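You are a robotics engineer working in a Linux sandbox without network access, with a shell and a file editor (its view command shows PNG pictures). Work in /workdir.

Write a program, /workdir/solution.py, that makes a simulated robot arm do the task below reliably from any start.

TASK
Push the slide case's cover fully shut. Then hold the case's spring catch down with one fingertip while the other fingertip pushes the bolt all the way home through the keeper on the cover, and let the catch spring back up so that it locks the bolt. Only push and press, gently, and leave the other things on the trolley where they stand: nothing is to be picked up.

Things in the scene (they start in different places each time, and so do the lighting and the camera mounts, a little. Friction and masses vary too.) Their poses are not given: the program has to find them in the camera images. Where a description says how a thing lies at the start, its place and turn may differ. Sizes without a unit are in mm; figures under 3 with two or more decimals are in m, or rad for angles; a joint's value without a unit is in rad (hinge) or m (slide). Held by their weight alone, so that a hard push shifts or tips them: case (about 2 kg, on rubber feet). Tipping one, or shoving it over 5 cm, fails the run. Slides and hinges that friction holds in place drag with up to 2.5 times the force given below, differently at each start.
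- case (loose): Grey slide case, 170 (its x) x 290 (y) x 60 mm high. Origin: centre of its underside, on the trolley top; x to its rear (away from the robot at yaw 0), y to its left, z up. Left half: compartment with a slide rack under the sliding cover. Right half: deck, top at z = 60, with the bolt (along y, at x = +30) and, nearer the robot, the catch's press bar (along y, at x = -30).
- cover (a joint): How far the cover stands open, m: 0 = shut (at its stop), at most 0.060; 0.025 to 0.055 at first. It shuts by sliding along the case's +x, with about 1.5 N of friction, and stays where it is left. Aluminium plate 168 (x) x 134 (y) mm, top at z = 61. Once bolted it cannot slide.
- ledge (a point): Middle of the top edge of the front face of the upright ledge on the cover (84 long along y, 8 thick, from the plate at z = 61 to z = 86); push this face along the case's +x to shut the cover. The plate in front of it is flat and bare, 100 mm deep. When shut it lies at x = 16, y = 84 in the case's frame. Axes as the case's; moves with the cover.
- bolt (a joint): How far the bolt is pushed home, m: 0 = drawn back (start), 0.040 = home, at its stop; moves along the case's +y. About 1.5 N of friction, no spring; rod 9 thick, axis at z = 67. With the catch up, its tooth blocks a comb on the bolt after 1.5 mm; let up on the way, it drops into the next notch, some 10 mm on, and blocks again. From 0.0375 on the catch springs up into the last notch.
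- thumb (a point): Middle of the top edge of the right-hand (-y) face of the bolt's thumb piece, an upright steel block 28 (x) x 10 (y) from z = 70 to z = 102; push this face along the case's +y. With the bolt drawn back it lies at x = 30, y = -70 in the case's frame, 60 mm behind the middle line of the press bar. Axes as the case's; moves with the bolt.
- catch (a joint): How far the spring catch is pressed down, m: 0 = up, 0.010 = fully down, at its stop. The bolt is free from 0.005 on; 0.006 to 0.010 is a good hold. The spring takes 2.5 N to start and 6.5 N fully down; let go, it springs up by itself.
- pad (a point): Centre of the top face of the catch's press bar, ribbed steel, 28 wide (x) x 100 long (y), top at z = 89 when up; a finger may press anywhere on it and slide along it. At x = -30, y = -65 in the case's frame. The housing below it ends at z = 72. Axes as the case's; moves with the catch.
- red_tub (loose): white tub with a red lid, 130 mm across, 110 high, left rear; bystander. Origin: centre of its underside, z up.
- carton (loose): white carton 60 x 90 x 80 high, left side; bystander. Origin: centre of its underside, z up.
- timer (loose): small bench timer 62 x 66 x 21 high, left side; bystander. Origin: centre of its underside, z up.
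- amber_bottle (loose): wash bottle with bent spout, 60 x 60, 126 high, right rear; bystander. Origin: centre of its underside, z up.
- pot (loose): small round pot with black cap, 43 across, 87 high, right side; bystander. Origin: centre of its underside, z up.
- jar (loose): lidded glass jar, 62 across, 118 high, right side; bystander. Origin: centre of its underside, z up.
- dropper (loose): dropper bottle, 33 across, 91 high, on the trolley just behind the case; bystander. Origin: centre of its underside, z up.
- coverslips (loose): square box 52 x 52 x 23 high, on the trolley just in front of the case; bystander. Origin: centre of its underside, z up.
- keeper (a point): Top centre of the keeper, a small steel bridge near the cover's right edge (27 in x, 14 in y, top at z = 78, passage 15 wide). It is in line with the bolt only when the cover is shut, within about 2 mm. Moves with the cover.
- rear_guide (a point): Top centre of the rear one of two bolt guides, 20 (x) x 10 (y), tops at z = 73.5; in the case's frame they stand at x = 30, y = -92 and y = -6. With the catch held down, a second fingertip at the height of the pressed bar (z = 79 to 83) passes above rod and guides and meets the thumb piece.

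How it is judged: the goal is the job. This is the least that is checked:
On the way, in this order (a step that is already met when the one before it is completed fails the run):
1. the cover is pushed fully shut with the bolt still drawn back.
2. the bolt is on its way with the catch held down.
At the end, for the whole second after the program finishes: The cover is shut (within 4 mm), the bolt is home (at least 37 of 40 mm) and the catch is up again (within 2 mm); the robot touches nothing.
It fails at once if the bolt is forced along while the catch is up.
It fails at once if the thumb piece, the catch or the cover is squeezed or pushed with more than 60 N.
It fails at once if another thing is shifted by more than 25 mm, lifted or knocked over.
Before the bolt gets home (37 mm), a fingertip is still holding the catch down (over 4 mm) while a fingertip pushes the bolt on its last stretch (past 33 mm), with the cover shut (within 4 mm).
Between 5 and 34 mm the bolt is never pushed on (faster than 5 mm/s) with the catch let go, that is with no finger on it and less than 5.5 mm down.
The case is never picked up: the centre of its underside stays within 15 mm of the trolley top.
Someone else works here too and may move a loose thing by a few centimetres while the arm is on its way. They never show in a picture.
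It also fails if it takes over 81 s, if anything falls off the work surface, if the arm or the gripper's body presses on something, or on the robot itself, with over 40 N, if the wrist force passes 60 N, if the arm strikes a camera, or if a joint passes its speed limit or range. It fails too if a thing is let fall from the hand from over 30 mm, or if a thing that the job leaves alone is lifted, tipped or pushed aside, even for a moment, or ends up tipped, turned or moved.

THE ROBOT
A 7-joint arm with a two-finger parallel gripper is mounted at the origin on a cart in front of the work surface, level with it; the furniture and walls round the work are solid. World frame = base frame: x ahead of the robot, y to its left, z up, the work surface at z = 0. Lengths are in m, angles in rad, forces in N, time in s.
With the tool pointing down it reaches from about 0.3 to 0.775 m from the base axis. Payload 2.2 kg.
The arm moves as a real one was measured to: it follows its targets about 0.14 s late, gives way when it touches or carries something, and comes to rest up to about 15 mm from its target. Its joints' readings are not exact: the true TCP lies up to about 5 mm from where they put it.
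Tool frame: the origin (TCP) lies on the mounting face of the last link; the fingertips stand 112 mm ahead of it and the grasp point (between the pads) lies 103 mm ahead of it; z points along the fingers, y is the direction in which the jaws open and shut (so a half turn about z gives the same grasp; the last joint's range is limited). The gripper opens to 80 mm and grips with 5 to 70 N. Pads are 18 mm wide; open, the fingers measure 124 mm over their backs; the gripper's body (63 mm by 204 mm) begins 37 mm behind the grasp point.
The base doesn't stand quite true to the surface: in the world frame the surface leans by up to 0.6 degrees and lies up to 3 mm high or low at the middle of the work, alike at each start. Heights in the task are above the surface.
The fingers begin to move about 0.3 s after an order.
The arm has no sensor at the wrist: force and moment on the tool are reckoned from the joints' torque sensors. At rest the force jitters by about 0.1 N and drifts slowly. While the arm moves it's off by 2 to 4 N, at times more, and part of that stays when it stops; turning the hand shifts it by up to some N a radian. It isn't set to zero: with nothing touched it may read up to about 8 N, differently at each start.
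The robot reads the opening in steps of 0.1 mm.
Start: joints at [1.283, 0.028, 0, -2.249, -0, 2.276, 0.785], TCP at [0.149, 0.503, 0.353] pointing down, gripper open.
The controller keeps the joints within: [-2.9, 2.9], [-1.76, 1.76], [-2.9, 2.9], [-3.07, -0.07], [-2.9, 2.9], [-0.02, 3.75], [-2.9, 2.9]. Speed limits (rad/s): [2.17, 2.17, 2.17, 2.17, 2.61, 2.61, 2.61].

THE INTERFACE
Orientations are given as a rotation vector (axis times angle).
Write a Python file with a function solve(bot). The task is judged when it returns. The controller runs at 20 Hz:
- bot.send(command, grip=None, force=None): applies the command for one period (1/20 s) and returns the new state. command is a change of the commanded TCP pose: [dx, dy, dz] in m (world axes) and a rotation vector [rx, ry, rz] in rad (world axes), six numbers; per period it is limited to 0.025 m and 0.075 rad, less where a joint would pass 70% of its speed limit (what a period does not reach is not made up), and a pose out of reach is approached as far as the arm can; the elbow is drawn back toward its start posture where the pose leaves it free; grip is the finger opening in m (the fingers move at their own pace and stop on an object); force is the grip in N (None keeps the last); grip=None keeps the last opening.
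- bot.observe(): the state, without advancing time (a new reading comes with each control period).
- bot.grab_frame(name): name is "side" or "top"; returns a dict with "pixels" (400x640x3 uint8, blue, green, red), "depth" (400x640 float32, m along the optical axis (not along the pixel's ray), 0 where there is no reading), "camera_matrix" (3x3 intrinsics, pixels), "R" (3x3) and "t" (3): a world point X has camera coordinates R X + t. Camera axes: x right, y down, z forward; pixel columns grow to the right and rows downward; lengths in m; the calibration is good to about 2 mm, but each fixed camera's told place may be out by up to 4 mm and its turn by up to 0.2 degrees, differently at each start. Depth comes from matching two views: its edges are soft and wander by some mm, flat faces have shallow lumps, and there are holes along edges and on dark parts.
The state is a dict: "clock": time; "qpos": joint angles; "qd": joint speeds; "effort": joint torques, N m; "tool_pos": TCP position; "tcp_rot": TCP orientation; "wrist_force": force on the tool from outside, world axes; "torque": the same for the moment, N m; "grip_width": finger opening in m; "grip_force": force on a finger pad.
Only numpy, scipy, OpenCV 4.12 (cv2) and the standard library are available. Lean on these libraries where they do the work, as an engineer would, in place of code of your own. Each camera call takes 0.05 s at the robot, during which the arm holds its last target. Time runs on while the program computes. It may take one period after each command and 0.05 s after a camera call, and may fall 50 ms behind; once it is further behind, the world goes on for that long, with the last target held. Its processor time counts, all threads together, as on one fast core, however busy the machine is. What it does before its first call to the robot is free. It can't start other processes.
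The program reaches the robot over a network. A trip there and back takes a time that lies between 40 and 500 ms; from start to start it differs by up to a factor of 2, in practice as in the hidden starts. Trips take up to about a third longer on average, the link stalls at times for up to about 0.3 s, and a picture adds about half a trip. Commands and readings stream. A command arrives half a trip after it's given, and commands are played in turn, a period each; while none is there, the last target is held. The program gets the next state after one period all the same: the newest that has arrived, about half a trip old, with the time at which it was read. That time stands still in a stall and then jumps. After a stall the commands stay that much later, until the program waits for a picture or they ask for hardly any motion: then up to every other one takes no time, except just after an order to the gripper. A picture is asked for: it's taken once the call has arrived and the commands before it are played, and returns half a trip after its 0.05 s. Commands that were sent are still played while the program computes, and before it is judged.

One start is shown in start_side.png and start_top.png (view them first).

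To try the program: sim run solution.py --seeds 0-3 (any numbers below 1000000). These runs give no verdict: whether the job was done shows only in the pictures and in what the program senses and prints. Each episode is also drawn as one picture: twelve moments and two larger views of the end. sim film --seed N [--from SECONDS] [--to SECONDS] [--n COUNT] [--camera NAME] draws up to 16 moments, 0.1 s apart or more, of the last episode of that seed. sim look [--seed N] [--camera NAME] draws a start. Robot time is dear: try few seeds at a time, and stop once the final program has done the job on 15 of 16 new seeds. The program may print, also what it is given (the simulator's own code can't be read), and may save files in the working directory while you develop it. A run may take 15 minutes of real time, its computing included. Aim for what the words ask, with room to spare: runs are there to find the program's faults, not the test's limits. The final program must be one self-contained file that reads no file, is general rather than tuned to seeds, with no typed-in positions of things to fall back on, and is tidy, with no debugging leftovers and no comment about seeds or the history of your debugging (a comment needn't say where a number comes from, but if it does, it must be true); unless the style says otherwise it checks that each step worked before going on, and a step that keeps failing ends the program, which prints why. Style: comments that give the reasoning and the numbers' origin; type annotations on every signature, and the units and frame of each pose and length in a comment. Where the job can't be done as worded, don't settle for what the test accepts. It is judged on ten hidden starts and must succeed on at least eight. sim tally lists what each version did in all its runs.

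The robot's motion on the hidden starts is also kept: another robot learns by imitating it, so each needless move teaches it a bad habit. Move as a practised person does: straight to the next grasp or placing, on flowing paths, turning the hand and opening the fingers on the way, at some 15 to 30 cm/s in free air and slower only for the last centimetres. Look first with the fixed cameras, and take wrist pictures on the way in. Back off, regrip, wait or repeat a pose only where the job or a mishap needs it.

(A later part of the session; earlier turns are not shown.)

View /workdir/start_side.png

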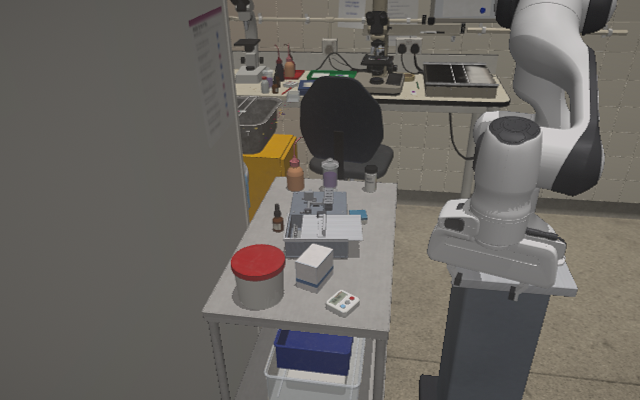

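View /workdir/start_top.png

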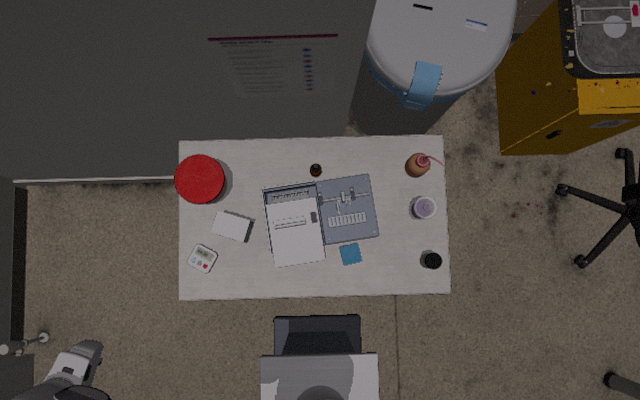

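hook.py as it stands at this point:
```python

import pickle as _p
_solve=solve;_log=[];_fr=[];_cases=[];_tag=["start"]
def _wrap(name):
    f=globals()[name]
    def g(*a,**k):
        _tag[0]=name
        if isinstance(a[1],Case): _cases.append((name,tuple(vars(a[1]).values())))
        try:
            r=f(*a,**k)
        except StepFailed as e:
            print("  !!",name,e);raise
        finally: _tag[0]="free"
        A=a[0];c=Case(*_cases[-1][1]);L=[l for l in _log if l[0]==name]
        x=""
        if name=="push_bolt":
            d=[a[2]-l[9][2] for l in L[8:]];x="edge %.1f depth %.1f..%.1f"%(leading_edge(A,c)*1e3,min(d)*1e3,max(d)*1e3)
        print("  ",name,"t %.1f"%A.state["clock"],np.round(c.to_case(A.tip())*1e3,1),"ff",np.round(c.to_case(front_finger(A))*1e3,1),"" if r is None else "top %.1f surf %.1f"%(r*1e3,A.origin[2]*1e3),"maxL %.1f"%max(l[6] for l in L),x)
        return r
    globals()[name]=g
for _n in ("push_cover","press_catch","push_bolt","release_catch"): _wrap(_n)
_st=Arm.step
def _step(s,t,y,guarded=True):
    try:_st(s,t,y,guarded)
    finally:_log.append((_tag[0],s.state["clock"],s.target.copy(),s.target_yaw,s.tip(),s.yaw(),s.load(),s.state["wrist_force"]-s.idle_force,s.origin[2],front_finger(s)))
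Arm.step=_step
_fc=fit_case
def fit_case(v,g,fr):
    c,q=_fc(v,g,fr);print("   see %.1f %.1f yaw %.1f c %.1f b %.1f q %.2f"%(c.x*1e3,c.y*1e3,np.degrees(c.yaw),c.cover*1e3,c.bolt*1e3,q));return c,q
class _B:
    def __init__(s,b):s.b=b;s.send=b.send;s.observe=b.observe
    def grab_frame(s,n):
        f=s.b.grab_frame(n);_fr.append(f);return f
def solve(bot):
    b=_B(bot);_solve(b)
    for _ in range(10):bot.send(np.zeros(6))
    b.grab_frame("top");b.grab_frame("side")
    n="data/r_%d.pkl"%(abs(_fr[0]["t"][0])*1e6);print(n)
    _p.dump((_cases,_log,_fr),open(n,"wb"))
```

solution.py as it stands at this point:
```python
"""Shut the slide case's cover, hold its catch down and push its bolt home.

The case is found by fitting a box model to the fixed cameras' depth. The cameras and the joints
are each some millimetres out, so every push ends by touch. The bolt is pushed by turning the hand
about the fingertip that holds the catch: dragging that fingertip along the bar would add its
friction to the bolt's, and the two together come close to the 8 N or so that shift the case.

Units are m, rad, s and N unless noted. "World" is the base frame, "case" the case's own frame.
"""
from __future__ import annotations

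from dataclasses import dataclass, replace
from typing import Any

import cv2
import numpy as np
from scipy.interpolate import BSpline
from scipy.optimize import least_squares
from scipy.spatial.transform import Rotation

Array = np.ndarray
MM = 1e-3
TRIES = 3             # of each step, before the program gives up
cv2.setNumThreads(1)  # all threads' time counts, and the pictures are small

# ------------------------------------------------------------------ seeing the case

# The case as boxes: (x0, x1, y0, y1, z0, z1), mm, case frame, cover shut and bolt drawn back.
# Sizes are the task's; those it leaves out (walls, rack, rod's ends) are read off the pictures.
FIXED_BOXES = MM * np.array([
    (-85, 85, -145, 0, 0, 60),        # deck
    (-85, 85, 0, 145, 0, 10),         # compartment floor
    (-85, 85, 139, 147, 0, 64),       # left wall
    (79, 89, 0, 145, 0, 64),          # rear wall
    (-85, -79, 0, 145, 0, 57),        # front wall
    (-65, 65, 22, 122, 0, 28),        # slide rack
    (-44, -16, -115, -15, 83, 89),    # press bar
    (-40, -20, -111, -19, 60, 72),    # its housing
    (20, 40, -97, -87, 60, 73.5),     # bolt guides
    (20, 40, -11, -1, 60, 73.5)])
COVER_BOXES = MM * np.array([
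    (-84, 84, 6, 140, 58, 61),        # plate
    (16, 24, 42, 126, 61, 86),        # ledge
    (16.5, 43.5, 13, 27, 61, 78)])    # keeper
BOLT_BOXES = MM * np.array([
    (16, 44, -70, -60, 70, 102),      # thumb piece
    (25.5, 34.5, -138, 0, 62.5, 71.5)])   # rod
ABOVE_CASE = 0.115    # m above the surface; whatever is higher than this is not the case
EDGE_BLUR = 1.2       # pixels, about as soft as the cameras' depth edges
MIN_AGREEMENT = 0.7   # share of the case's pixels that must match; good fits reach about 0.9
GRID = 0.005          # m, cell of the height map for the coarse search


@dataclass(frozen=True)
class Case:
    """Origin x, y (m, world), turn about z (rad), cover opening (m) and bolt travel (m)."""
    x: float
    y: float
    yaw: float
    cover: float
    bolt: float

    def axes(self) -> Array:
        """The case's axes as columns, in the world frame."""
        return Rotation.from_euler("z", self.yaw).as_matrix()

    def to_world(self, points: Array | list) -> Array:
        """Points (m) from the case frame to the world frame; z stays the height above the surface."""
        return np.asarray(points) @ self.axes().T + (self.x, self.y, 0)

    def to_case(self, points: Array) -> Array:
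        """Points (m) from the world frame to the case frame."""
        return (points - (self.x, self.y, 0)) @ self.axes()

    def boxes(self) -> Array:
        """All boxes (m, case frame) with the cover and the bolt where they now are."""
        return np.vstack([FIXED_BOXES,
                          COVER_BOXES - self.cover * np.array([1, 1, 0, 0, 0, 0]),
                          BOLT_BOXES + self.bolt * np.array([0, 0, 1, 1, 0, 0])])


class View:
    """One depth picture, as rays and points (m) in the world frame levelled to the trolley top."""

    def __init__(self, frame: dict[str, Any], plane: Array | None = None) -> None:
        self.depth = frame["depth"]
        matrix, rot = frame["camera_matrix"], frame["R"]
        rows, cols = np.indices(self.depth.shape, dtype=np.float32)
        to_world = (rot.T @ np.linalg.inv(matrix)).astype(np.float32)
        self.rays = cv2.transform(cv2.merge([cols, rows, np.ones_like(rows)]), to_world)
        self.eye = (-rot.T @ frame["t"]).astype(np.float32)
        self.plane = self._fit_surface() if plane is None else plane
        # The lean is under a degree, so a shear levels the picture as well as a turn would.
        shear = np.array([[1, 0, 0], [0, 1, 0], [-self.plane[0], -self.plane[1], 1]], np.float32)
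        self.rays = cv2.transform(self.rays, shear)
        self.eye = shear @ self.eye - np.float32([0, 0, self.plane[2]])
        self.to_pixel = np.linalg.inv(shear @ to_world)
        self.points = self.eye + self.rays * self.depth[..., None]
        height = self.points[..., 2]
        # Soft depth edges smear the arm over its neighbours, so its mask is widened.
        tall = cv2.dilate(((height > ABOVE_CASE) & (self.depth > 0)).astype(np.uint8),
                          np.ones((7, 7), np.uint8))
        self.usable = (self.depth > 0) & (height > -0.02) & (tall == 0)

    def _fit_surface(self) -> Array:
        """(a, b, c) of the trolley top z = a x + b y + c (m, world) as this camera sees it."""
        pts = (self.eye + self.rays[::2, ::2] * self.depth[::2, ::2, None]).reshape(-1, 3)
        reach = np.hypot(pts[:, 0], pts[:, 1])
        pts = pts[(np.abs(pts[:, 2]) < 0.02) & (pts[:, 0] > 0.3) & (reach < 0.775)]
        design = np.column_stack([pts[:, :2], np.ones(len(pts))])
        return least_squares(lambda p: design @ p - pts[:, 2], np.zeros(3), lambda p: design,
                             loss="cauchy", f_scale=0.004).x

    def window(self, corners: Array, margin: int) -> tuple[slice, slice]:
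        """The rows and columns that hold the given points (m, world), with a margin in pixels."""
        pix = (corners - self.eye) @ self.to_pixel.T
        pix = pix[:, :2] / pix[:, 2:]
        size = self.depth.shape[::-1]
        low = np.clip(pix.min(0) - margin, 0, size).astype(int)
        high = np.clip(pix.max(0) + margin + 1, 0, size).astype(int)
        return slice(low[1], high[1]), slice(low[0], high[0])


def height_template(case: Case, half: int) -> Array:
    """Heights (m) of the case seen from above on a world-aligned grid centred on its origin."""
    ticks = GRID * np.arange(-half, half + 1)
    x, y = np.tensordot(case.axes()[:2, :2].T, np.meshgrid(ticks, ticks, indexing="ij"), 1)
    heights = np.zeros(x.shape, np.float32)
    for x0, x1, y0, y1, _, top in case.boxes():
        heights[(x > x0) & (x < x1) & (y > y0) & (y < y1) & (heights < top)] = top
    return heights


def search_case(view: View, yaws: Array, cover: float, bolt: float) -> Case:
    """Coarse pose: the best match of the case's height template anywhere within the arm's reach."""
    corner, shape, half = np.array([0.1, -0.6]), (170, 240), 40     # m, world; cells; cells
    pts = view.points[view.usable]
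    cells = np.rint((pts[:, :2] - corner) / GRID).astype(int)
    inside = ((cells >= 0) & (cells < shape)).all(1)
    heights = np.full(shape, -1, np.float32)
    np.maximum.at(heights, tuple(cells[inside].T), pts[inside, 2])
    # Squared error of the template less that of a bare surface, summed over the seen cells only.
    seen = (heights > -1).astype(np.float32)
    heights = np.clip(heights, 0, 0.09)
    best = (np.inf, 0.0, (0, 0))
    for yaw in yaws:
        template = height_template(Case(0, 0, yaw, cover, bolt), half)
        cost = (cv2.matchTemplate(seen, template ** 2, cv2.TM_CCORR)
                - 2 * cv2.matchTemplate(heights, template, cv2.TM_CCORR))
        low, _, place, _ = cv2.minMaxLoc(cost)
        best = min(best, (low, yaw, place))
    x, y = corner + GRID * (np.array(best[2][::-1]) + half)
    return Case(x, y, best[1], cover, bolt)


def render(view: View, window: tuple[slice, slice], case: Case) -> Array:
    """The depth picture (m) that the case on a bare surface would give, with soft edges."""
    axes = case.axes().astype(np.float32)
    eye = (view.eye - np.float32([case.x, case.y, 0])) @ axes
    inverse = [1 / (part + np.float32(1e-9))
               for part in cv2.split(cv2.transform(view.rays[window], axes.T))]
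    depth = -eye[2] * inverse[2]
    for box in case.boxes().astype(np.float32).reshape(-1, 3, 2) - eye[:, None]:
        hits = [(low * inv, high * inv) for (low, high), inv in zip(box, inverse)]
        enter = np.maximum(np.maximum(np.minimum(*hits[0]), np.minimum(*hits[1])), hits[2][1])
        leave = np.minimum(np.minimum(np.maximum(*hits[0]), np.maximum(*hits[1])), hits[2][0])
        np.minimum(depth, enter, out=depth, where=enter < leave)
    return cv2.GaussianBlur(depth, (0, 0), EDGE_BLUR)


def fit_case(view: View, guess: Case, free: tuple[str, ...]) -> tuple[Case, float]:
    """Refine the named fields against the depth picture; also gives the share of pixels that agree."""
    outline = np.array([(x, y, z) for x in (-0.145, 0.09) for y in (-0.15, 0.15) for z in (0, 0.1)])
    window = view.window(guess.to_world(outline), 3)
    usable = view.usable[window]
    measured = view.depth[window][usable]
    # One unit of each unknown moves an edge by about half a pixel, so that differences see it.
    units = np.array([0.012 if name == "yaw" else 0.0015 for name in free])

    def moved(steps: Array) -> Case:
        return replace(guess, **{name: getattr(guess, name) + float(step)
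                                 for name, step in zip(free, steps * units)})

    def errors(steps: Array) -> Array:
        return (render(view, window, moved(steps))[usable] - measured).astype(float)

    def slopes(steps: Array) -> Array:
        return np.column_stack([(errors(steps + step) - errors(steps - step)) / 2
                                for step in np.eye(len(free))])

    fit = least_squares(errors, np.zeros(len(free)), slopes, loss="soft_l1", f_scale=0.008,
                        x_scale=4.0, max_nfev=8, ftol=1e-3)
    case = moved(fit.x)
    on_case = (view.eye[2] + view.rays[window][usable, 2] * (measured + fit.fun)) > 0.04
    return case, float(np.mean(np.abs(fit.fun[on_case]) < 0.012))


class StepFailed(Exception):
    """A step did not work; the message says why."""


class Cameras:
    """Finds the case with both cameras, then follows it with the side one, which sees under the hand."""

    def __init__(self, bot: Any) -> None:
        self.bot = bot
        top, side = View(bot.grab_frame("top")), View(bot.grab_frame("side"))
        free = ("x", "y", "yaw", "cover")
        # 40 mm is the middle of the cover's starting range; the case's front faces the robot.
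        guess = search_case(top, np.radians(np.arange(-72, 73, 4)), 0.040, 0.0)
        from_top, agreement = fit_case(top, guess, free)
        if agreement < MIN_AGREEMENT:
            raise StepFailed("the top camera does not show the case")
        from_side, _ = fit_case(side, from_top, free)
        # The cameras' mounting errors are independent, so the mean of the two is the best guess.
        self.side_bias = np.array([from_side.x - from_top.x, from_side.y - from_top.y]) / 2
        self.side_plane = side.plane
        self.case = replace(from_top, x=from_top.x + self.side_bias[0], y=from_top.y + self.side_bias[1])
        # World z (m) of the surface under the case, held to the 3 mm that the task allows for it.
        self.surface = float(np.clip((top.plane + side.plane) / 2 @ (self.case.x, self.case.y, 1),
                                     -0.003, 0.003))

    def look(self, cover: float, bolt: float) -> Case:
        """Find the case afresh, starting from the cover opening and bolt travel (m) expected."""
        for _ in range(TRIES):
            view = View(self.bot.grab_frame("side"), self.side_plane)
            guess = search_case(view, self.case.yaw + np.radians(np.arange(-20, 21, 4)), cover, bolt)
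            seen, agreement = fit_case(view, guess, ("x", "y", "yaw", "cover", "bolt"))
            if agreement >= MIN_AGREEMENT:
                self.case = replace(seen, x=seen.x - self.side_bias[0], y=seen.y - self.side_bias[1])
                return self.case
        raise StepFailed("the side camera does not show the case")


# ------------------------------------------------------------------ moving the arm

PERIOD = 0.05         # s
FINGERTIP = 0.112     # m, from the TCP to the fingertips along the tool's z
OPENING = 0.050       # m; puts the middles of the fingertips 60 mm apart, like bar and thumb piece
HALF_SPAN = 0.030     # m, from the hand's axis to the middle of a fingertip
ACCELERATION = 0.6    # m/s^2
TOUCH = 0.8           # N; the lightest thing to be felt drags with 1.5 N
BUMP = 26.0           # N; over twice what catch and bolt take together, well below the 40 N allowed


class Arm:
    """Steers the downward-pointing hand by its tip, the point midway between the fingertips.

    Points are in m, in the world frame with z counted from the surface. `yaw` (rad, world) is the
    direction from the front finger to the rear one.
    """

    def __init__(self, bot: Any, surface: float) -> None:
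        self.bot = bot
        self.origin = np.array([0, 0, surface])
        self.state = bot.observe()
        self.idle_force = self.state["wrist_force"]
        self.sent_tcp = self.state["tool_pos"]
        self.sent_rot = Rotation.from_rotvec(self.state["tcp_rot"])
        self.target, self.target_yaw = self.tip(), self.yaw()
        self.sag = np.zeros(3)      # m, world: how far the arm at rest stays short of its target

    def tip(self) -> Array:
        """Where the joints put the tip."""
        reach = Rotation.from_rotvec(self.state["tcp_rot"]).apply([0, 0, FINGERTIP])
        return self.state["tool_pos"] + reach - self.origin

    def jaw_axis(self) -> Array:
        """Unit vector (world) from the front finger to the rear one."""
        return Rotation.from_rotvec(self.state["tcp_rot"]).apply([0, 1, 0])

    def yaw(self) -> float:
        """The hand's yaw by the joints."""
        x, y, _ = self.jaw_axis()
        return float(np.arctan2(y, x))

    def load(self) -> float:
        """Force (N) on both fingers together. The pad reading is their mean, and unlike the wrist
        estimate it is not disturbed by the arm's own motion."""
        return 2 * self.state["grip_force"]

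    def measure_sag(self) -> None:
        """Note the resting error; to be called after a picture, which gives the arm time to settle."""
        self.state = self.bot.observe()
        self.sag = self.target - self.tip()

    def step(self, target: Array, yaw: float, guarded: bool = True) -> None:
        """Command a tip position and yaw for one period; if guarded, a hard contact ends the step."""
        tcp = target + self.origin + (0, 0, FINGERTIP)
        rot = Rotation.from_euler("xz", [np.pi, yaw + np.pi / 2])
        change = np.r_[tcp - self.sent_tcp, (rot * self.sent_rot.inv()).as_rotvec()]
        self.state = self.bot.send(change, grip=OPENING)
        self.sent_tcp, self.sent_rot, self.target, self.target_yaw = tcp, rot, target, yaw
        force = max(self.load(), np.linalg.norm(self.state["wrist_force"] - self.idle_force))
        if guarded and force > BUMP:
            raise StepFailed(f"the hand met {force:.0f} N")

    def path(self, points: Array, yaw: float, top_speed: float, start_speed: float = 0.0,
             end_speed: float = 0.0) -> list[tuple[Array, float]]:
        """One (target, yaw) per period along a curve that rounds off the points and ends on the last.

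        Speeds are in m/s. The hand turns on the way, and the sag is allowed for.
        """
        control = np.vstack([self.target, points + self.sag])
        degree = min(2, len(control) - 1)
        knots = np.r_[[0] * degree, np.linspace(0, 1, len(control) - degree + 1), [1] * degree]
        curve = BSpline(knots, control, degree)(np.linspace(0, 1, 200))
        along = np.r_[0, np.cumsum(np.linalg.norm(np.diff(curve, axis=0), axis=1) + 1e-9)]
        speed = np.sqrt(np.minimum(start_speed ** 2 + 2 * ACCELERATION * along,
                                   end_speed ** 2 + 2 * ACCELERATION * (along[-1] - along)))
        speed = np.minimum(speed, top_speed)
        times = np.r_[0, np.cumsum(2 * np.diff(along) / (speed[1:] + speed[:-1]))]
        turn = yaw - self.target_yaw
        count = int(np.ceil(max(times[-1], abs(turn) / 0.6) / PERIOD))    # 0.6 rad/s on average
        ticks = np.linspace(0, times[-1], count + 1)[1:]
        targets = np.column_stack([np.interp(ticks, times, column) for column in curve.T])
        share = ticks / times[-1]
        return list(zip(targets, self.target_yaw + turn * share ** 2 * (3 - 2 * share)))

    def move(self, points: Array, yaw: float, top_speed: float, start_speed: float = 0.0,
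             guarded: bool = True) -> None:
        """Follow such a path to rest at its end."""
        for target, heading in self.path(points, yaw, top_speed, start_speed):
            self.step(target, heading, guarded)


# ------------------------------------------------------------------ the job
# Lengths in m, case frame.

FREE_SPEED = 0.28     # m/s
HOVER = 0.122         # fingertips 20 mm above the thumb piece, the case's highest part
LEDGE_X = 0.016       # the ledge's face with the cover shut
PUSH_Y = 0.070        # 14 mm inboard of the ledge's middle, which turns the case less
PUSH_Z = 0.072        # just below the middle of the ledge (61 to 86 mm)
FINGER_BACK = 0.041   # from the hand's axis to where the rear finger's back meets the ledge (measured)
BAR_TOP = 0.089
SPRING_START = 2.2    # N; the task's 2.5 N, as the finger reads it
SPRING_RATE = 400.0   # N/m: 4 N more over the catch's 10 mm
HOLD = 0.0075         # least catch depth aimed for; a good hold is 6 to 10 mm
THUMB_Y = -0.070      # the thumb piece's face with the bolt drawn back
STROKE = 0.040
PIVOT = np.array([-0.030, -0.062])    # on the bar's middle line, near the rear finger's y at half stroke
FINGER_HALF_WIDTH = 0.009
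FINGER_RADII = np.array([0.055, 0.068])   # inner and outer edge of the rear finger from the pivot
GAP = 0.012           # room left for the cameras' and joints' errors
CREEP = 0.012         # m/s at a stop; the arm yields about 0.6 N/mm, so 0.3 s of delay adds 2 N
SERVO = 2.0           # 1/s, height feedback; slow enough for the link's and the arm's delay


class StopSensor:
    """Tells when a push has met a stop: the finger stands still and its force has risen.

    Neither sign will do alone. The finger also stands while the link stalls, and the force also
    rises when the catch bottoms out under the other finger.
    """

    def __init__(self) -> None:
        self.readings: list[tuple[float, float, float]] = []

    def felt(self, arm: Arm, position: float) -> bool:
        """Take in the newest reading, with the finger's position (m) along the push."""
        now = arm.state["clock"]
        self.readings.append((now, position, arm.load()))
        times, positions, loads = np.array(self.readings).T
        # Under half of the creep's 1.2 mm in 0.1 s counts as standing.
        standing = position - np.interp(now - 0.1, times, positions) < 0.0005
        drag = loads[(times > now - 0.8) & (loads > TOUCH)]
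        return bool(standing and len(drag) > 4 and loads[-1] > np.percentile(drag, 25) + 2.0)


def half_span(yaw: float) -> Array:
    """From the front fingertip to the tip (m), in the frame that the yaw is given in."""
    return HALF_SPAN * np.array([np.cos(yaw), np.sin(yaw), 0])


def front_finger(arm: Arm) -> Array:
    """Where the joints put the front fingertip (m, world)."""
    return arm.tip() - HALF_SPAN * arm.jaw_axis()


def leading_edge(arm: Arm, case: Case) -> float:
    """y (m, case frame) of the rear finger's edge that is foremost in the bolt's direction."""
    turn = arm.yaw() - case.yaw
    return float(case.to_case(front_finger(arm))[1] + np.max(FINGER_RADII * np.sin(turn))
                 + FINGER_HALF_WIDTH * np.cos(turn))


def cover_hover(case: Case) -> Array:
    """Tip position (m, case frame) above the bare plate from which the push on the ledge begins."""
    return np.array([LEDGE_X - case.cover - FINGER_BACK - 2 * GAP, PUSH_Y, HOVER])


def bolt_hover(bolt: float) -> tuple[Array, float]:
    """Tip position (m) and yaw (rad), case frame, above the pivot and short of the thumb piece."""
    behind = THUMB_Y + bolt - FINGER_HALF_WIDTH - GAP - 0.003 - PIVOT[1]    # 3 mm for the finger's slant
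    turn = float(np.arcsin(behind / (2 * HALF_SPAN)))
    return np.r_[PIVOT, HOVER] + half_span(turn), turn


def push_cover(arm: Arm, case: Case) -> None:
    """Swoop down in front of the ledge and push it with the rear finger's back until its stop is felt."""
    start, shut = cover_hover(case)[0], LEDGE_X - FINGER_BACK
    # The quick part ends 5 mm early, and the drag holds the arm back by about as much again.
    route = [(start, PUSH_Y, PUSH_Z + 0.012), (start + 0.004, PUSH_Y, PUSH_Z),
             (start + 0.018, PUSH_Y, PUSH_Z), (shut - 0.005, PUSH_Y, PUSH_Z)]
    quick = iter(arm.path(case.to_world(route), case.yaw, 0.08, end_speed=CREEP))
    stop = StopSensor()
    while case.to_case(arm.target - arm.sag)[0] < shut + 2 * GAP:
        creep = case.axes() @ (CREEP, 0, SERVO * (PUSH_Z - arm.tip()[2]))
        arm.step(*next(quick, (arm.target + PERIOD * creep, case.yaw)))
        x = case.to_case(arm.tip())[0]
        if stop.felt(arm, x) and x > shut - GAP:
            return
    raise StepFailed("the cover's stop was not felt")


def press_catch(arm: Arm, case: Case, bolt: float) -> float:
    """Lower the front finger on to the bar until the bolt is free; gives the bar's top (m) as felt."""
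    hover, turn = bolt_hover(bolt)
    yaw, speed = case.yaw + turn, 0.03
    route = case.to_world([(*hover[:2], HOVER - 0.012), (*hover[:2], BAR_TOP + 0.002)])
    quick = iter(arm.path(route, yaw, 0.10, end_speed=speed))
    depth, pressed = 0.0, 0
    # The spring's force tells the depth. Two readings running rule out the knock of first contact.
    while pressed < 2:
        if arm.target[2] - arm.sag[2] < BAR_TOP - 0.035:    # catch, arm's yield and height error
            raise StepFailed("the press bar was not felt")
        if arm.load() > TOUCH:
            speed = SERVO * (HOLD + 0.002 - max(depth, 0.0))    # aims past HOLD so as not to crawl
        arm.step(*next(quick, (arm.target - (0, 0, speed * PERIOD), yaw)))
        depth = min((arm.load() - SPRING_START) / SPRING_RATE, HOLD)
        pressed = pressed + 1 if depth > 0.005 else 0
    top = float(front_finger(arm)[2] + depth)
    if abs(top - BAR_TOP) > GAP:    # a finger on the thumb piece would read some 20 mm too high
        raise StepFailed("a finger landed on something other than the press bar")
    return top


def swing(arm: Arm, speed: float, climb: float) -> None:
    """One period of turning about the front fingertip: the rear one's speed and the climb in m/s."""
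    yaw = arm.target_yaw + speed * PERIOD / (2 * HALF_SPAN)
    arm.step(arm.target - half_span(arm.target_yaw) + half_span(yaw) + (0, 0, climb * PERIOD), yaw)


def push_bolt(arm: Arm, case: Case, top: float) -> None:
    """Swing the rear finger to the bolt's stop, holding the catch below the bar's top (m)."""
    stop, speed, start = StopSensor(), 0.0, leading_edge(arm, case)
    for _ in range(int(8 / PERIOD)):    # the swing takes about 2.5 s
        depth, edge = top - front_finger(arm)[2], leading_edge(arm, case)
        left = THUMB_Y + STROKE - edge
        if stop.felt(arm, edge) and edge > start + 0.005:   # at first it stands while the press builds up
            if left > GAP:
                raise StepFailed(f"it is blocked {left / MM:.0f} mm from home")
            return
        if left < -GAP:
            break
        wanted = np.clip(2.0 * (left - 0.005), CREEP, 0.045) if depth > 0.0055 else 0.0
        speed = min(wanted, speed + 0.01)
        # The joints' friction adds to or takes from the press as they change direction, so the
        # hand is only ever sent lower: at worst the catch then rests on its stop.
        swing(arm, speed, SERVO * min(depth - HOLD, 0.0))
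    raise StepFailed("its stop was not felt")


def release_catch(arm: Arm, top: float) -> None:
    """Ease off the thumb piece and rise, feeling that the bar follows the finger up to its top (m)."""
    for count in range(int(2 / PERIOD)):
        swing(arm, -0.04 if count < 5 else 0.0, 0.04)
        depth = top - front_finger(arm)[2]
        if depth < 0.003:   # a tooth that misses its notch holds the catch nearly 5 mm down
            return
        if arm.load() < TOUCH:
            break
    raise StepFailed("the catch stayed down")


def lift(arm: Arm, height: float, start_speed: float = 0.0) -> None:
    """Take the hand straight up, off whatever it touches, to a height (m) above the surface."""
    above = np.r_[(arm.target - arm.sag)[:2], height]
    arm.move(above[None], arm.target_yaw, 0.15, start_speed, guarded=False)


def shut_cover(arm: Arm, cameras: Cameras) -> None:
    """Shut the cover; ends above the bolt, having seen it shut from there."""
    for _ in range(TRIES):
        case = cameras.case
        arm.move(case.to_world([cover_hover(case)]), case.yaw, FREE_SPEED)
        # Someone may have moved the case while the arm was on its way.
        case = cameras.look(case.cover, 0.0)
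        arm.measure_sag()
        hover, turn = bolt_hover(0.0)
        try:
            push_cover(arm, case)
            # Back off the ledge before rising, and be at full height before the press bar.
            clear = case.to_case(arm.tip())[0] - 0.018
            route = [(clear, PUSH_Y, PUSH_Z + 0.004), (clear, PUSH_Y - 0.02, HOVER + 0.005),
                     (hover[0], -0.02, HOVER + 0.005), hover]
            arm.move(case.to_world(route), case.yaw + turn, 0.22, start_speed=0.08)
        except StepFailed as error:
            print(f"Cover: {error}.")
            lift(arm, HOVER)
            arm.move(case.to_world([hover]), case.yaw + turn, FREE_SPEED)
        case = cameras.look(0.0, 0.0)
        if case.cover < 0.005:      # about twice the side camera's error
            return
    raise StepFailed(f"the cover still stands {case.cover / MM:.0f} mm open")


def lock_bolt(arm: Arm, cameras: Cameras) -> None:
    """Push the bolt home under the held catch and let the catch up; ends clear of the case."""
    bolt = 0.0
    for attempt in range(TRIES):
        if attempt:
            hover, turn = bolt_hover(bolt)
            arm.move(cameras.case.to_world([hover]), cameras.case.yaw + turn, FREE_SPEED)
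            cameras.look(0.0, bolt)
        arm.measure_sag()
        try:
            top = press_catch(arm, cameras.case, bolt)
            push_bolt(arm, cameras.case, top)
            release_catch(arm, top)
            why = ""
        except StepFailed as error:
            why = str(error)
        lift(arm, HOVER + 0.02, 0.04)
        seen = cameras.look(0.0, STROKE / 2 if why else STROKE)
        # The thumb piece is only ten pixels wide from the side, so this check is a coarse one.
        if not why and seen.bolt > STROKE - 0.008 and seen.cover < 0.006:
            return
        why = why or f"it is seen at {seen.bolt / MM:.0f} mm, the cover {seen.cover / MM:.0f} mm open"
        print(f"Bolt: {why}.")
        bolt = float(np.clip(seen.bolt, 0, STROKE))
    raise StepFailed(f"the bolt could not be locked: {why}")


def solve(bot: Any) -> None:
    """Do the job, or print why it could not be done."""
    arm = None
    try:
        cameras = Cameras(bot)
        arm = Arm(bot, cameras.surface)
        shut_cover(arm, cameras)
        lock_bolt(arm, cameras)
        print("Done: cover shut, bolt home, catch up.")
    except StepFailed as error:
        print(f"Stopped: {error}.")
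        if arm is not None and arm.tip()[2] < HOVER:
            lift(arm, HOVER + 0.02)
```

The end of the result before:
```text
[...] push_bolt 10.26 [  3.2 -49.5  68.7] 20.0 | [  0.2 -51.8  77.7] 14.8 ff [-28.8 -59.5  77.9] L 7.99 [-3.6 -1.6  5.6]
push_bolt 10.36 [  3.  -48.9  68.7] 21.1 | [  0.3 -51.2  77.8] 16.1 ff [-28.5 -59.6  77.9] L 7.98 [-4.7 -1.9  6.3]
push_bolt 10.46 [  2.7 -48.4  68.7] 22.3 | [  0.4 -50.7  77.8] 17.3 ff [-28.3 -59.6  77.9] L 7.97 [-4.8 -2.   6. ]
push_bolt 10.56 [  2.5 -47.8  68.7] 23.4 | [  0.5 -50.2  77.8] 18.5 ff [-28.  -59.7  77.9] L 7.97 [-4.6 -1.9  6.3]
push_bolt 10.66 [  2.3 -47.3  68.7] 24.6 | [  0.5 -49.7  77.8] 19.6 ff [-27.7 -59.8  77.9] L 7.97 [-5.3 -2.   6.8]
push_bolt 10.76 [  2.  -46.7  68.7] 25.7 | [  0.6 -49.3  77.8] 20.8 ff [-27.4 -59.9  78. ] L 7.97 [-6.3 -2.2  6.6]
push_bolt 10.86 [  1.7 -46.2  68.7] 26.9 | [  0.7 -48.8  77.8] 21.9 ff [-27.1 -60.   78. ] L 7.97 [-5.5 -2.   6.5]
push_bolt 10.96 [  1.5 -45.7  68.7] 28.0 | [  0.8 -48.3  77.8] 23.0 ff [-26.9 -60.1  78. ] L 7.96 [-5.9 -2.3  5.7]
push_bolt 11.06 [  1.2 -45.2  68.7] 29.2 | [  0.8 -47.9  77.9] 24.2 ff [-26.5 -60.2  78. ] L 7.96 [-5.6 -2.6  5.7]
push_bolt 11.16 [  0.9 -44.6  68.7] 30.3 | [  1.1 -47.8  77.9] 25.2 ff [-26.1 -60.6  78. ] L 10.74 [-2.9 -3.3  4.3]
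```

```bash
cd /workdir; cp solution.py old.py; python3 - <<'E'
s=open("solution.py").read()
def rep(a,b):
    global s
    assert a in s,a
    s=s.replace(a,b)
i=s.index("def height_template");j=s.index("def render")
s=s[:i]+'''def footprint(case: Case, half: int) -> Array:
    """1 where the case is at least 50 mm high, on a world-aligned grid centred on its origin."""
    ticks = GRID * np.arange(-half, half + 1)
    x, y = np.tensordot(case.axes()[:2, :2].T, np.meshgrid(ticks, ticks, indexing="ij"), 1)
    mask = np.zeros(x.shape, np.float32)
    for x0, x1, y0, y1, _, top in case.boxes():
        if top > 0.05:
            mask[(x > x0) & (x < x1) & (y > y0) & (y < y1)] = 1
    return mask


def search_case(view: View, guess: Case, distance: float, turn: float) -> Case:
    """Coarse pose, up to a distance (m, along x and y) and a turn (rad) from the guess."""
    half = 42       # cells; holds the case's farthest corner with the cover wide open
    size = 2 * (half + round(distance / GRID)) + 1
    corner = np.array([guess.x, guess.y]) - GRID * (size // 2)
    pts = view.points[view.usable]
    cells = np.rint((pts[:, :2] - corner) / GRID).astype(int)
    inside = ((cells >= 0) & (cells < size)).all(1)
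    heights = np.full((size, size), np.nan)
    np.fmax.at(heights, tuple(cells[inside].T), pts[inside, 2])
    # Cells at the height of deck and cover vote for the case, low ones against, the others abstain.
    votes = (np.abs(heights - 0.062) < 0.012).astype(np.float32) - (heights < 0.035)
    found = []
    for yaw in guess.yaw + np.arange(-turn, turn + 0.01, np.radians(3)):
        score = cv2.matchTemplate(votes, footprint(replace(guess, yaw=yaw), half), cv2.TM_CCORR)
        _, high, _, place = cv2.minMaxLoc(score)
        found.append((high, yaw, place))
    _, yaw, place = max(found)
    x, y = corner + GRID * (np.array(place[::-1]) + half)
    return replace(guess, x=x, y=y, yaw=yaw)


'''+s[j:]
rep('''    usable = view.usable[window]
''','''    # Whatever stands on the trolley more than 20 mm outside the case's outline is a bystander.
    x, y, z = np.moveaxis(guess.to_case(view.points[window]), -1, 0)
    front = np.where(y > -0.02, -0.105 - guess.cover, -0.105)
    bystander = (z > 0.012) & ((x < front) | (x > 0.105) | (np.abs(y) > 0.165))
    usable = view.usable[window] & ~bystander
''')
rep('''        # 40 mm is the middle of the cover's starting range; the case's front faces the robot.
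        guess = search_case(top, np.radians(np.arange(-72, 73, 4)), 0.040, 0.0)
''','''        # Search all that the top camera has below it, with the case's front turned up to 75 degrees
        # from the robot and the cover at the middle of its starting range.
        guess = search_case(top, Case(*top.eye[:2], 0.0, 0.040, 0.0), 0.35, np.radians(75))
''')
rep('''            guess = search_case(view, self.case.yaw + np.radians(np.arange(-20, 21, 4)), cover, bolt)
''','''            # It may have been moved by a few centimetres.
            guess = search_case(view, replace(self.case, cover=cover, bolt=bolt), 0.08, np.radians(24))
''')
open("solution.py","w").write(s)
E
cat > off.py <<'E'
import pickle,glob,sys,time,importlib,numpy as np
for mod in sys.argv[1:]:
    S=importlib.import_module(mod);out=[]
    for p in sorted(glob.glob("data/r_*.pkl")):
        cs,log,fr=pickle.load(open(p,"rb"))
        if len(fr)!=7 : continue
        class B:
            i=-1
            def grab_frame(s,n): s.i+=1;return fr[s.i]
        try:
            t=time.time();C=S.Cameras(B());c0=C.case;t1=time.time();c1=C.look(c0.cover,0);t2=time.time()
            if not cs: print(p,c0,c1);continue
            c2=C.look(0,0);c3=C.look(0,.04)
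        except S.StepFailed as e: print(p,e);continue
        r=np.array([*C.side_bias*2e3,(c1.x-c0.x)*1e3,(c1.y-c0.y)*1e3,np.degrees(c1.yaw-c0.yaw),(c1.cover-c0.cover)*1e3,(c2.x-c0.x)*1e3,(c2.y-c0.y)*1e3,np.degrees(c2.yaw-c0.yaw),c2.cover*1e3,c2.bolt*1e3,c3.cover*1e3,c3.bolt*1e3,(t1-t)*1e3,(t2-t1)*1e3]);out.append(r)
        print(" ".join("%6.1f"%v for v in r),p)
    print(" ".join("%6.1f"%v for v in np.mean(out,0)),"mean");print(" ".join("%6.1f"%v for v in np.std(out,0)),"std\n")
E
OMP_NUM_THREADS=1 python3 off.py old solution
```

```text
  -0.6   -0.4   -0.6   -1.1    0.9   -3.8    0.1   -1.2    1.4   -1.8    0.3   -0.8   43.1  309.4  123.6 data/r_475_0.pkl
  -5.2    0.9   -0.3    0.4    0.0   -1.5   -0.6    2.2    0.5   -2.3   -0.3   -2.1   39.8  294.9  131.1 data/r_493_-52.pkl
  -0.8   -1.7   -0.9   -1.0   -0.5   -0.7    0.4   -0.2   -0.5    2.9   -5.5    3.9   48.3  275.5  147.7 data/r_520_-95.pkl
  -0.5   -4.8   -0.1   -0.9   -0.5    0.0   -0.2   -0.5   -0.5   -0.4    6.2    0.6   43.0  278.3  136.3 data/r_525_-66.pkl
   5.8   -6.0   -0.1   -0.2    0.6   -1.9    1.0    0.5    0.5    1.6   -0.2    2.0   40.6  292.8  113.8 data/r_533_-40.pkl
   0.9   -2.2   -0.3   -0.7   -0.1   -0.3   -1.2   -0.6    0.5   -1.9    3.9   -0.5   39.5  306.1   85.5 data/r_544_8.pkl
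   2.4    3.2    0.0   -2.2   -0.3    0.9   -0.3    1.3    0.3    0.0    3.5   -0.5   42.7  283.3  150.6 data/r_563_-67.pkl
  -1.7    2.8    0.1    1.3   -0.7   -0.5    0.9    1.8   -0.3   -0.9    4.0   -4.2   48.0  242.9   87.3 data/r_579_-54.pkl
data/r_8476.pkl the side camera does not show the case
   0.0   -1.0   -0.3   -0.6   -0.1   -1.0    0.0    0.4    0.2   -0.4    1.5   -0.2   43.1  285.4  122.0 mean
   3.0    3.1    0.3    1.0    0.5    1.3    0.7    1.2    0.6    1.7    3.4    2.3    3.2   19.7   23.4 std

  -0.7   -0.2   -0.5   -1.3    0.9   -4.2    0.2   -1.5    1.6   -2.4   -0.6   -0.6   44.6  234.8  129.1 data/r_475_0.pkl
  -5.0    0.1   -0.5   -0.1   -0.1   -1.2   -0.9    0.4    0.7   -2.5    3.6   -2.4   42.3  301.9  127.0 data/r_493_-52.pkl
  -0.9   -1.1   -0.8   -1.2   -0.5   -1.3    0.4   -0.2   -0.4    2.3   -0.4    3.6   49.0  274.5  109.2 data/r_520_-95.pkl
  -0.6   -4.4    0.2   -1.1   -0.4   -0.0   -0.0   -0.7   -0.3   -0.0    1.4    0.2   42.2  222.2  127.1 data/r_525_-66.pkl
   5.4   -5.5    0.2   -0.6    0.5   -1.8    1.2   -0.1    0.4    1.5    1.2    0.2   41.6  306.1  162.4 data/r_533_-40.pkl
   1.3   -2.8   -0.4   -0.5   -0.2   -0.3   -0.8   -0.7    0.4   -2.5    3.1   -0.5   41.3  300.9  121.9 data/r_544_8.pkl
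   2.0    3.8   -0.1   -2.3   -0.4    0.3   -0.3    1.6   -0.2    0.1    5.2   -1.1   42.1  260.3  149.1 data/r_563_-67.pkl
  -1.7    2.6    0.0    0.8   -0.5   -1.7    0.7    2.2   -0.3   -0.7    4.5   -2.4   47.5  243.3  106.1 data/r_579_-54.pkl
data/r_8476.pkl Case(x=np.float64(0.5733958517965355), y=np.float64(0.018122668257059417), yaw=np.float64(0.03362757337839241), cover=0.05085370545198617, bolt=0.0) Case(x=np.float64(0.5729796980327373), y=np.float64(0.017811499017137727), yaw=np.float64(0.03351567044290642), cover=0.05193730395473727, bolt=-0.0012934001936287616)
  -0.0   -0.9   -0.2   -0.8   -0.1   -1.3    0.1    0.1    0.2   -0.5    2.2   -0.4   43.8  268.0  129.0 mean
   2.8    3.0    0.3    0.9    0.5    1.3    0.7    1.1    0.6    1.7    2.1    1.8    2.7   30.8   17.7 std
```

```bash
cd /workdir; python3 - <<'E'
s=open("solution.py").read()
def rep(a,b):
    global s
    assert a in s,a
    s=s.replace(a,b)
rep("FINGER_BACK = 0.041 ","FINGER_BACK = 0.042 ")
rep('''def push_cover(arm: Arm, case: Case) -> None:
    """Swoop down in front of the ledge and push it with the rear finger's back until its stop is felt."""''','''def push_cover(arm: Arm, case: Case) -> float:
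    """Swoop down in front of the ledge and push it with the rear finger's back until its stop is felt.

    Gives how much farther along the case's x (m) the stop was than the cameras had it.
    """''')
rep('''    route = [(start, PUSH_Y, PUSH_Z + 0.012), (start + 0.004''','''    route = [(start, PUSH_Y, HOVER - 0.01), (start, PUSH_Y, PUSH_Z + 0.012), (start + 0.004''')
rep('''(start + 0.004, PUSH_Y, PUSH_Z),
             (start + 0.018, PUSH_Y, PUSH_Z), (shut - 0.005, PUSH_Y, PUSH_Z)]''','''
             (start + 0.004, PUSH_Y, PUSH_Z), (start + 0.018, PUSH_Y, PUSH_Z),
             (shut - 0.005, PUSH_Y, PUSH_Z)]''')
s=s.replace("0.012), \n","0.012),\n")
rep('''x > shut - GAP:
            return
''','''x > shut - GAP:
            return float(x - shut)
''')
rep('''            push_cover(arm, case)
''','''            cameras.correct(push_cover(arm, case))
            case = cameras.case
''')
rep('''        raise StepFailed("the side camera does not show the case")
''','''        raise StepFailed("the side camera does not show the case")

    def correct(self, error: float) -> None:
        """Allow from now on for the case having been felt this much (m) farther along its x than seen."""
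        # Larger differences than the mounts and joints can cause are not a matter of calibration.
        dx, dy = np.clip(error, -0.008, 0.008) * self.case.axes()[:2, 0]
        self.side_bias -= (dx, dy)
        self.case = replace(self.case, x=self.case.x + dx, y=self.case.y + dy)
''')
rep('''    route = case.to_world([(*hover[:2], HOVER - 0.012), (*hover[:2], BAR_TOP + 0.002)])''','''    route = case.to_world([(*hover[:2], HOVER - 0.006), (*hover[:2], BAR_TOP + 0.002)])''')
rep("    depth, pressed = 0.0, 0\n","    depth, pressed, trim = 0.0, 0, np.zeros(3)\n")
rep('''        arm.step(*next(quick, (arm.target - (0, 0, speed * PERIOD), yaw)))
''','''        target, heading = next(quick, (arm.target - trim - (0, 0, speed * PERIOD), yaw))
        if arm.load() <= TOUCH:     # the sag changes on the way down; steer against that until contact
            trim[:2] += SERVO * PERIOD * np.clip(route[-1] - arm.tip(), -0.005, 0.005)[:2]
        arm.step(target + trim, heading)
''')
rep("if left < -GAP:","if left < -1.5 * GAP:")
rep("if case.cover < 0.005:      # about twice the side camera's error","if case.cover < SEEN_SHUT:")
rep("seen.cover < 0.006","seen.cover < SEEN_SHUT")
rep("CREEP = 0.012 ","SEEN_SHUT = 0.006     # the side camera reads a shut cover with a scatter of about 2 mm\nCREEP = 0.012 ")
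rep("1/s, height feedback;","1/s, position feedback;")
open("solution.py","w").write(s)
h=open("hook.py").read()
h=h.replace('"top %.1f surf %.1f"','"ret %.1f surf %.1f"')
open("hook.py","w").write(h)
E
cat solution.py hook.py > dev.py; sim run dev.py --seeds 8-14 | grep -v "drawn\|printed"
```

```text
seed 8: ran (15.5 s, 0.07 s of it while the program computed)
  peaks (forces smoothed over 0.04 s; joint_speed as a share of its limit): {'wrist_N': 6.96, 'joint_speed': 0.36}
       see 572.4 20.8 yaw 1.9 c 50.9 b 0.0 q 0.97
       see 574.4 15.4 yaw 1.9 c 52.0 b 0.0 q 0.88
       see 574.0 15.0 yaw 1.9 c 51.9 b -1.5 q 0.92
       push_cover t 5.8 [-23.9  73.8  72.6] ff [-53.9  74.   72.6] ret 2.1 surf 0.8 maxL 5.0 
       see 573.5 16.5 yaw 2.1 c 1.6 b -2.0 q 0.92
       press_catch t 8.9 [ -7.  -77.   77.8] ff [-32.6 -61.3  78.1] ret 84.0 surf 0.8 maxL 4.5 
       push_bolt t 11.6 [  0.2 -49.3  76.7] ff [-26.1 -63.6  76.7]  maxL 11.2 edge -23.3 depth 7.2..7.4
       release_catch t 12.4 [  2.7 -52.7  81.8] ff [-24.4 -65.6  81.7]  maxL 12.1 
       see 573.9 16.6 yaw 2.2 c 0.9 b 35.2 q 0.94
    Done: cover shut, bolt home, catch up.
    data/r_8476.pkl
seed 9: ran (15.03 s, 0.06 s of it while the program computed)
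  peaks (forces smoothed over 0.04 s; joint_speed as a share of its limit): {'wrist_N': 14.85, 'joint_speed': 0.41}
       see 505.3 -103.9 yaw 4.9 c 47.0 b 0.0 q 0.98
       see 502.8 -101.4 yaw 5.3 c 45.3 b 0.0 q 0.92
       see 503.0 -101.7 yaw 5.0 c 47.0 b -0.2 q 0.93
       push_cover t 5.5 [-30.   70.3  71.8] ff [-60.   69.9  71.6] ret -4.0 surf -3.0 maxL 10.9 
       see 502.4 -101.5 yaw 5.0 c -1.3 b 1.9 q 0.94
       press_catch t 8.4 [ -4.7 -73.9  81.9] ff [-30.3 -58.3  82.2] ret 88.0 surf -3.0 maxL 4.5 
       push_bolt t 11.2 [  4.9 -53.8  78.6] ff [-21.6 -67.9  78.5]  maxL 15.0 edge -28.1 depth 8.2..10.0
       release_catch t 11.9 [  6.6 -56.9  86.1] ff [-20.5 -69.9  85.8]  maxL 15.4 
       see 503.1 -101.4 yaw 5.9 c -0.1 b 45.2 q 0.95
    Done: cover shut, bolt home, catch up.
    data/r_13777.pkl
seed 10: ran (14.82 s, 0.07 s of it while the program computed)
  peaks (forces smoothed over 0.04 s; joint_speed as a share of its limit): {'wrist_N': 10.58, 'joint_speed': 0.35}
       see 536.9 -53.8 yaw -10.4 c 40.8 b 0.0 q 0.97
       see 536.4 -51.8 yaw -9.9 c 39.0 b 0.0 q 0.94
       see 536.0 -52.0 yaw -10.7 c 39.6 b 3.6 q 0.94
       push_cover t 5.8 [-25.6  73.8  72.5] ff [-55.6  74.2  72.4] ret 0.4 surf -2.6 maxL 5.7 
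       see 536.7 -51.8 yaw -10.0 c 0.2 b 4.4 q 0.95
       press_catch t 8.6 [ -6.8 -77.9  81.4] ff [-32.2 -61.9  81.8] ret 87.6 surf -2.6 maxL 4.5 
       push_bolt t 10.8 [  0.7 -52.9  80. ] ff [-26.8 -64.9  80.1]  maxL 11.9 edge -29.4 depth 7.4..7.8
       release_catch t 11.6 [  3.3 -56.5  85.7] ff [-24.7 -67.2  85.7]  maxL 12.8 
       see 537.1 -50.3 yaw -10.2 c 0.2 b 40.2 q 0.95
    Done: cover shut, bolt home, catch up.
    data/r_3239.pkl
seed 11: ran (14.76 s, 0.21 s of it while the program computed)
  peaks (forces smoothed over 0.04 s; joint_speed as a share of its limit): {'wrist_N': 8.63, 'joint_speed': 0.24}
       see 598.3 44.8 yaw -19.2 c 29.9 b 0.0 q 0.98
       see 609.6 52.2 yaw -18.2 c 29.1 b 0.0 q 0.92
       see 608.6 48.3 yaw -18.2 c 29.4 b 8.8 q 0.93
       push_cover t 5.8 [-26.1  73.6  74. ] ff [-56.1  74.   74.1] ret -0.1 surf -3.0 maxL 7.2 
       see 609.5 53.2 yaw -18.6 c 1.5 b -2.2 q 0.93
       press_catch t 8.9 [-15.7 -79.7  81.8] ff [-41.2 -63.9  82.1] ret 87.8 surf -3.0 maxL 4.5 
       push_bolt t 10.9 [-10.3 -53.7  80.1] ff [-37.9 -65.3  79.9]  maxL 12.3 edge -30.7 depth 7.1..8.0
       release_catch t 11.7 [ -7.9 -57.   85.6] ff [-36.1 -67.1  85.6]  maxL 12.9 
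       see 609.0 52.9 yaw -18.8 c 1.6 b 39.9 q 0.92
    Done: cover shut, bolt home, catch up.
    data/r_559.pkl
seed 12: ran (14.02 s, 0.07 s of it while the program computed)
  peaks (forces smoothed over 0.04 s; joint_speed as a share of its limit): {'wrist_N': 9.63, 'joint_speed': 0.35}
       see 507.4 49.6 yaw 6.2 c 35.6 b 0.0 q 0.98
       see 508.0 51.0 yaw 6.7 c 34.3 b 0.0 q 0.94
       see 507.6 50.0 yaw 6.7 c 34.2 b 3.8 q 0.93
       push_cover t 5.2 [-25.8  72.6  72.4] ff [-55.8  73.   72.2] ret 0.2 surf -2.8 maxL 5.7 
       see 508.3 50.9 yaw 6.4 c 0.5 b 2.2 q 0.95
       press_catch t 8.1 [ -7.8 -77.   81.3] ff [-33.5 -61.5  81.6] ret 87.5 surf -2.8 maxL 4.5 
       push_bolt t 10.2 [ -0.7 -51.8  79.8] ff [-28.5 -63.1  79.9]  maxL 11.9 edge -29.2 depth 7.5..7.8
       release_catch t 11.0 [  1.5 -55.4  85.1] ff [-26.8 -65.1  85.1]  maxL 12.8 
       see 507.4 49.7 yaw 6.3 c 0.7 b 45.9 q 0.94
    Done: cover shut, bolt home, catch up.
    data/r_16993.pkl
seed 13: ran (14.64 s, 0.14 s of it while the program computed)
  peaks (forces smoothed over 0.04 s; joint_speed as a share of its limit): {'wrist_N': 9.9, 'joint_speed': 0.33}
       see 489.1 59.4 yaw 0.6 c 27.1 b 0.0 q 0.97
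       see 483.3 60.0 yaw 0.4 c 27.4 b 0.0 q 0.93
       see 483.2 59.5 yaw 0.5 c 26.0 b 5.8 q 0.95
       push_cover t 5.3 [-25.2  72.8  72.7] ff [-55.2  73.2  72.4] ret 0.8 surf -1.0 maxL 4.7 
       see 483.8 60.0 yaw 0.4 c 1.6 b 7.8 q 0.95
       press_catch t 8.3 [ -7.6 -79.3  79.6] ff [-33.2 -63.6  79.8] ret 85.7 surf -1.0 maxL 4.5 
       push_bolt t 10.4 [ -1.4 -50.8  77.3] ff [-29.  -62.5  77.5]  maxL 11.4 edge -27.6 depth 8.2..8.4
       release_catch t 11.3 [  1.4 -54.5  83.7] ff [-26.8 -65.   83.8]  maxL 12.8 
       see 484.1 59.7 yaw 0.4 c 2.2 b 43.1 q 0.95
    Done: cover shut, bolt home, catch up.
    data/r_20123.pkl
seed 14: ran (15.23 s, 0.21 s of it while the program computed)
  peaks (forces smoothed over 0.04 s; joint_speed as a share of its limit): {'wrist_N': 16.45, 'joint_speed': 0.42}
       see 486.4 23.9 yaw 25.2 c 45.3 b 0.0 q 0.99
       see 492.0 17.9 yaw 25.5 c 43.6 b 0.0 q 0.94
       see 492.0 17.1 yaw 25.1 c 43.6 b 5.1 q 0.92
       push_cover t 6.0 [-25.8  69.4  72.1] ff [-55.8  69.2  71.9] ret 0.2 surf -2.7 maxL 8.8 
       see 491.0 17.0 yaw 25.7 c -4.8 b 5.9 q 0.96
       press_catch t 8.9 [ -3.4 -72.8  81.1] ff [-29.  -57.2  81.4] ret 87.4 surf -2.7 maxL 4.6 
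       push_bolt t 11.2 [  2.8 -49.   77.3] ff [-25.1 -60.1  77.4]  maxL 16.1 edge -26.7 depth 8.4..10.1
       release_catch t 12.0 [  4.8 -52.9  85.5] ff [-23.6 -62.6  85.4]  maxL 16.1 
       see 491.1 17.1 yaw 25.4 c -2.7 b 41.4 q 0.97
    Done: cover shut, bolt home, catch up.
    data/r_19836.pkl
7 run
```

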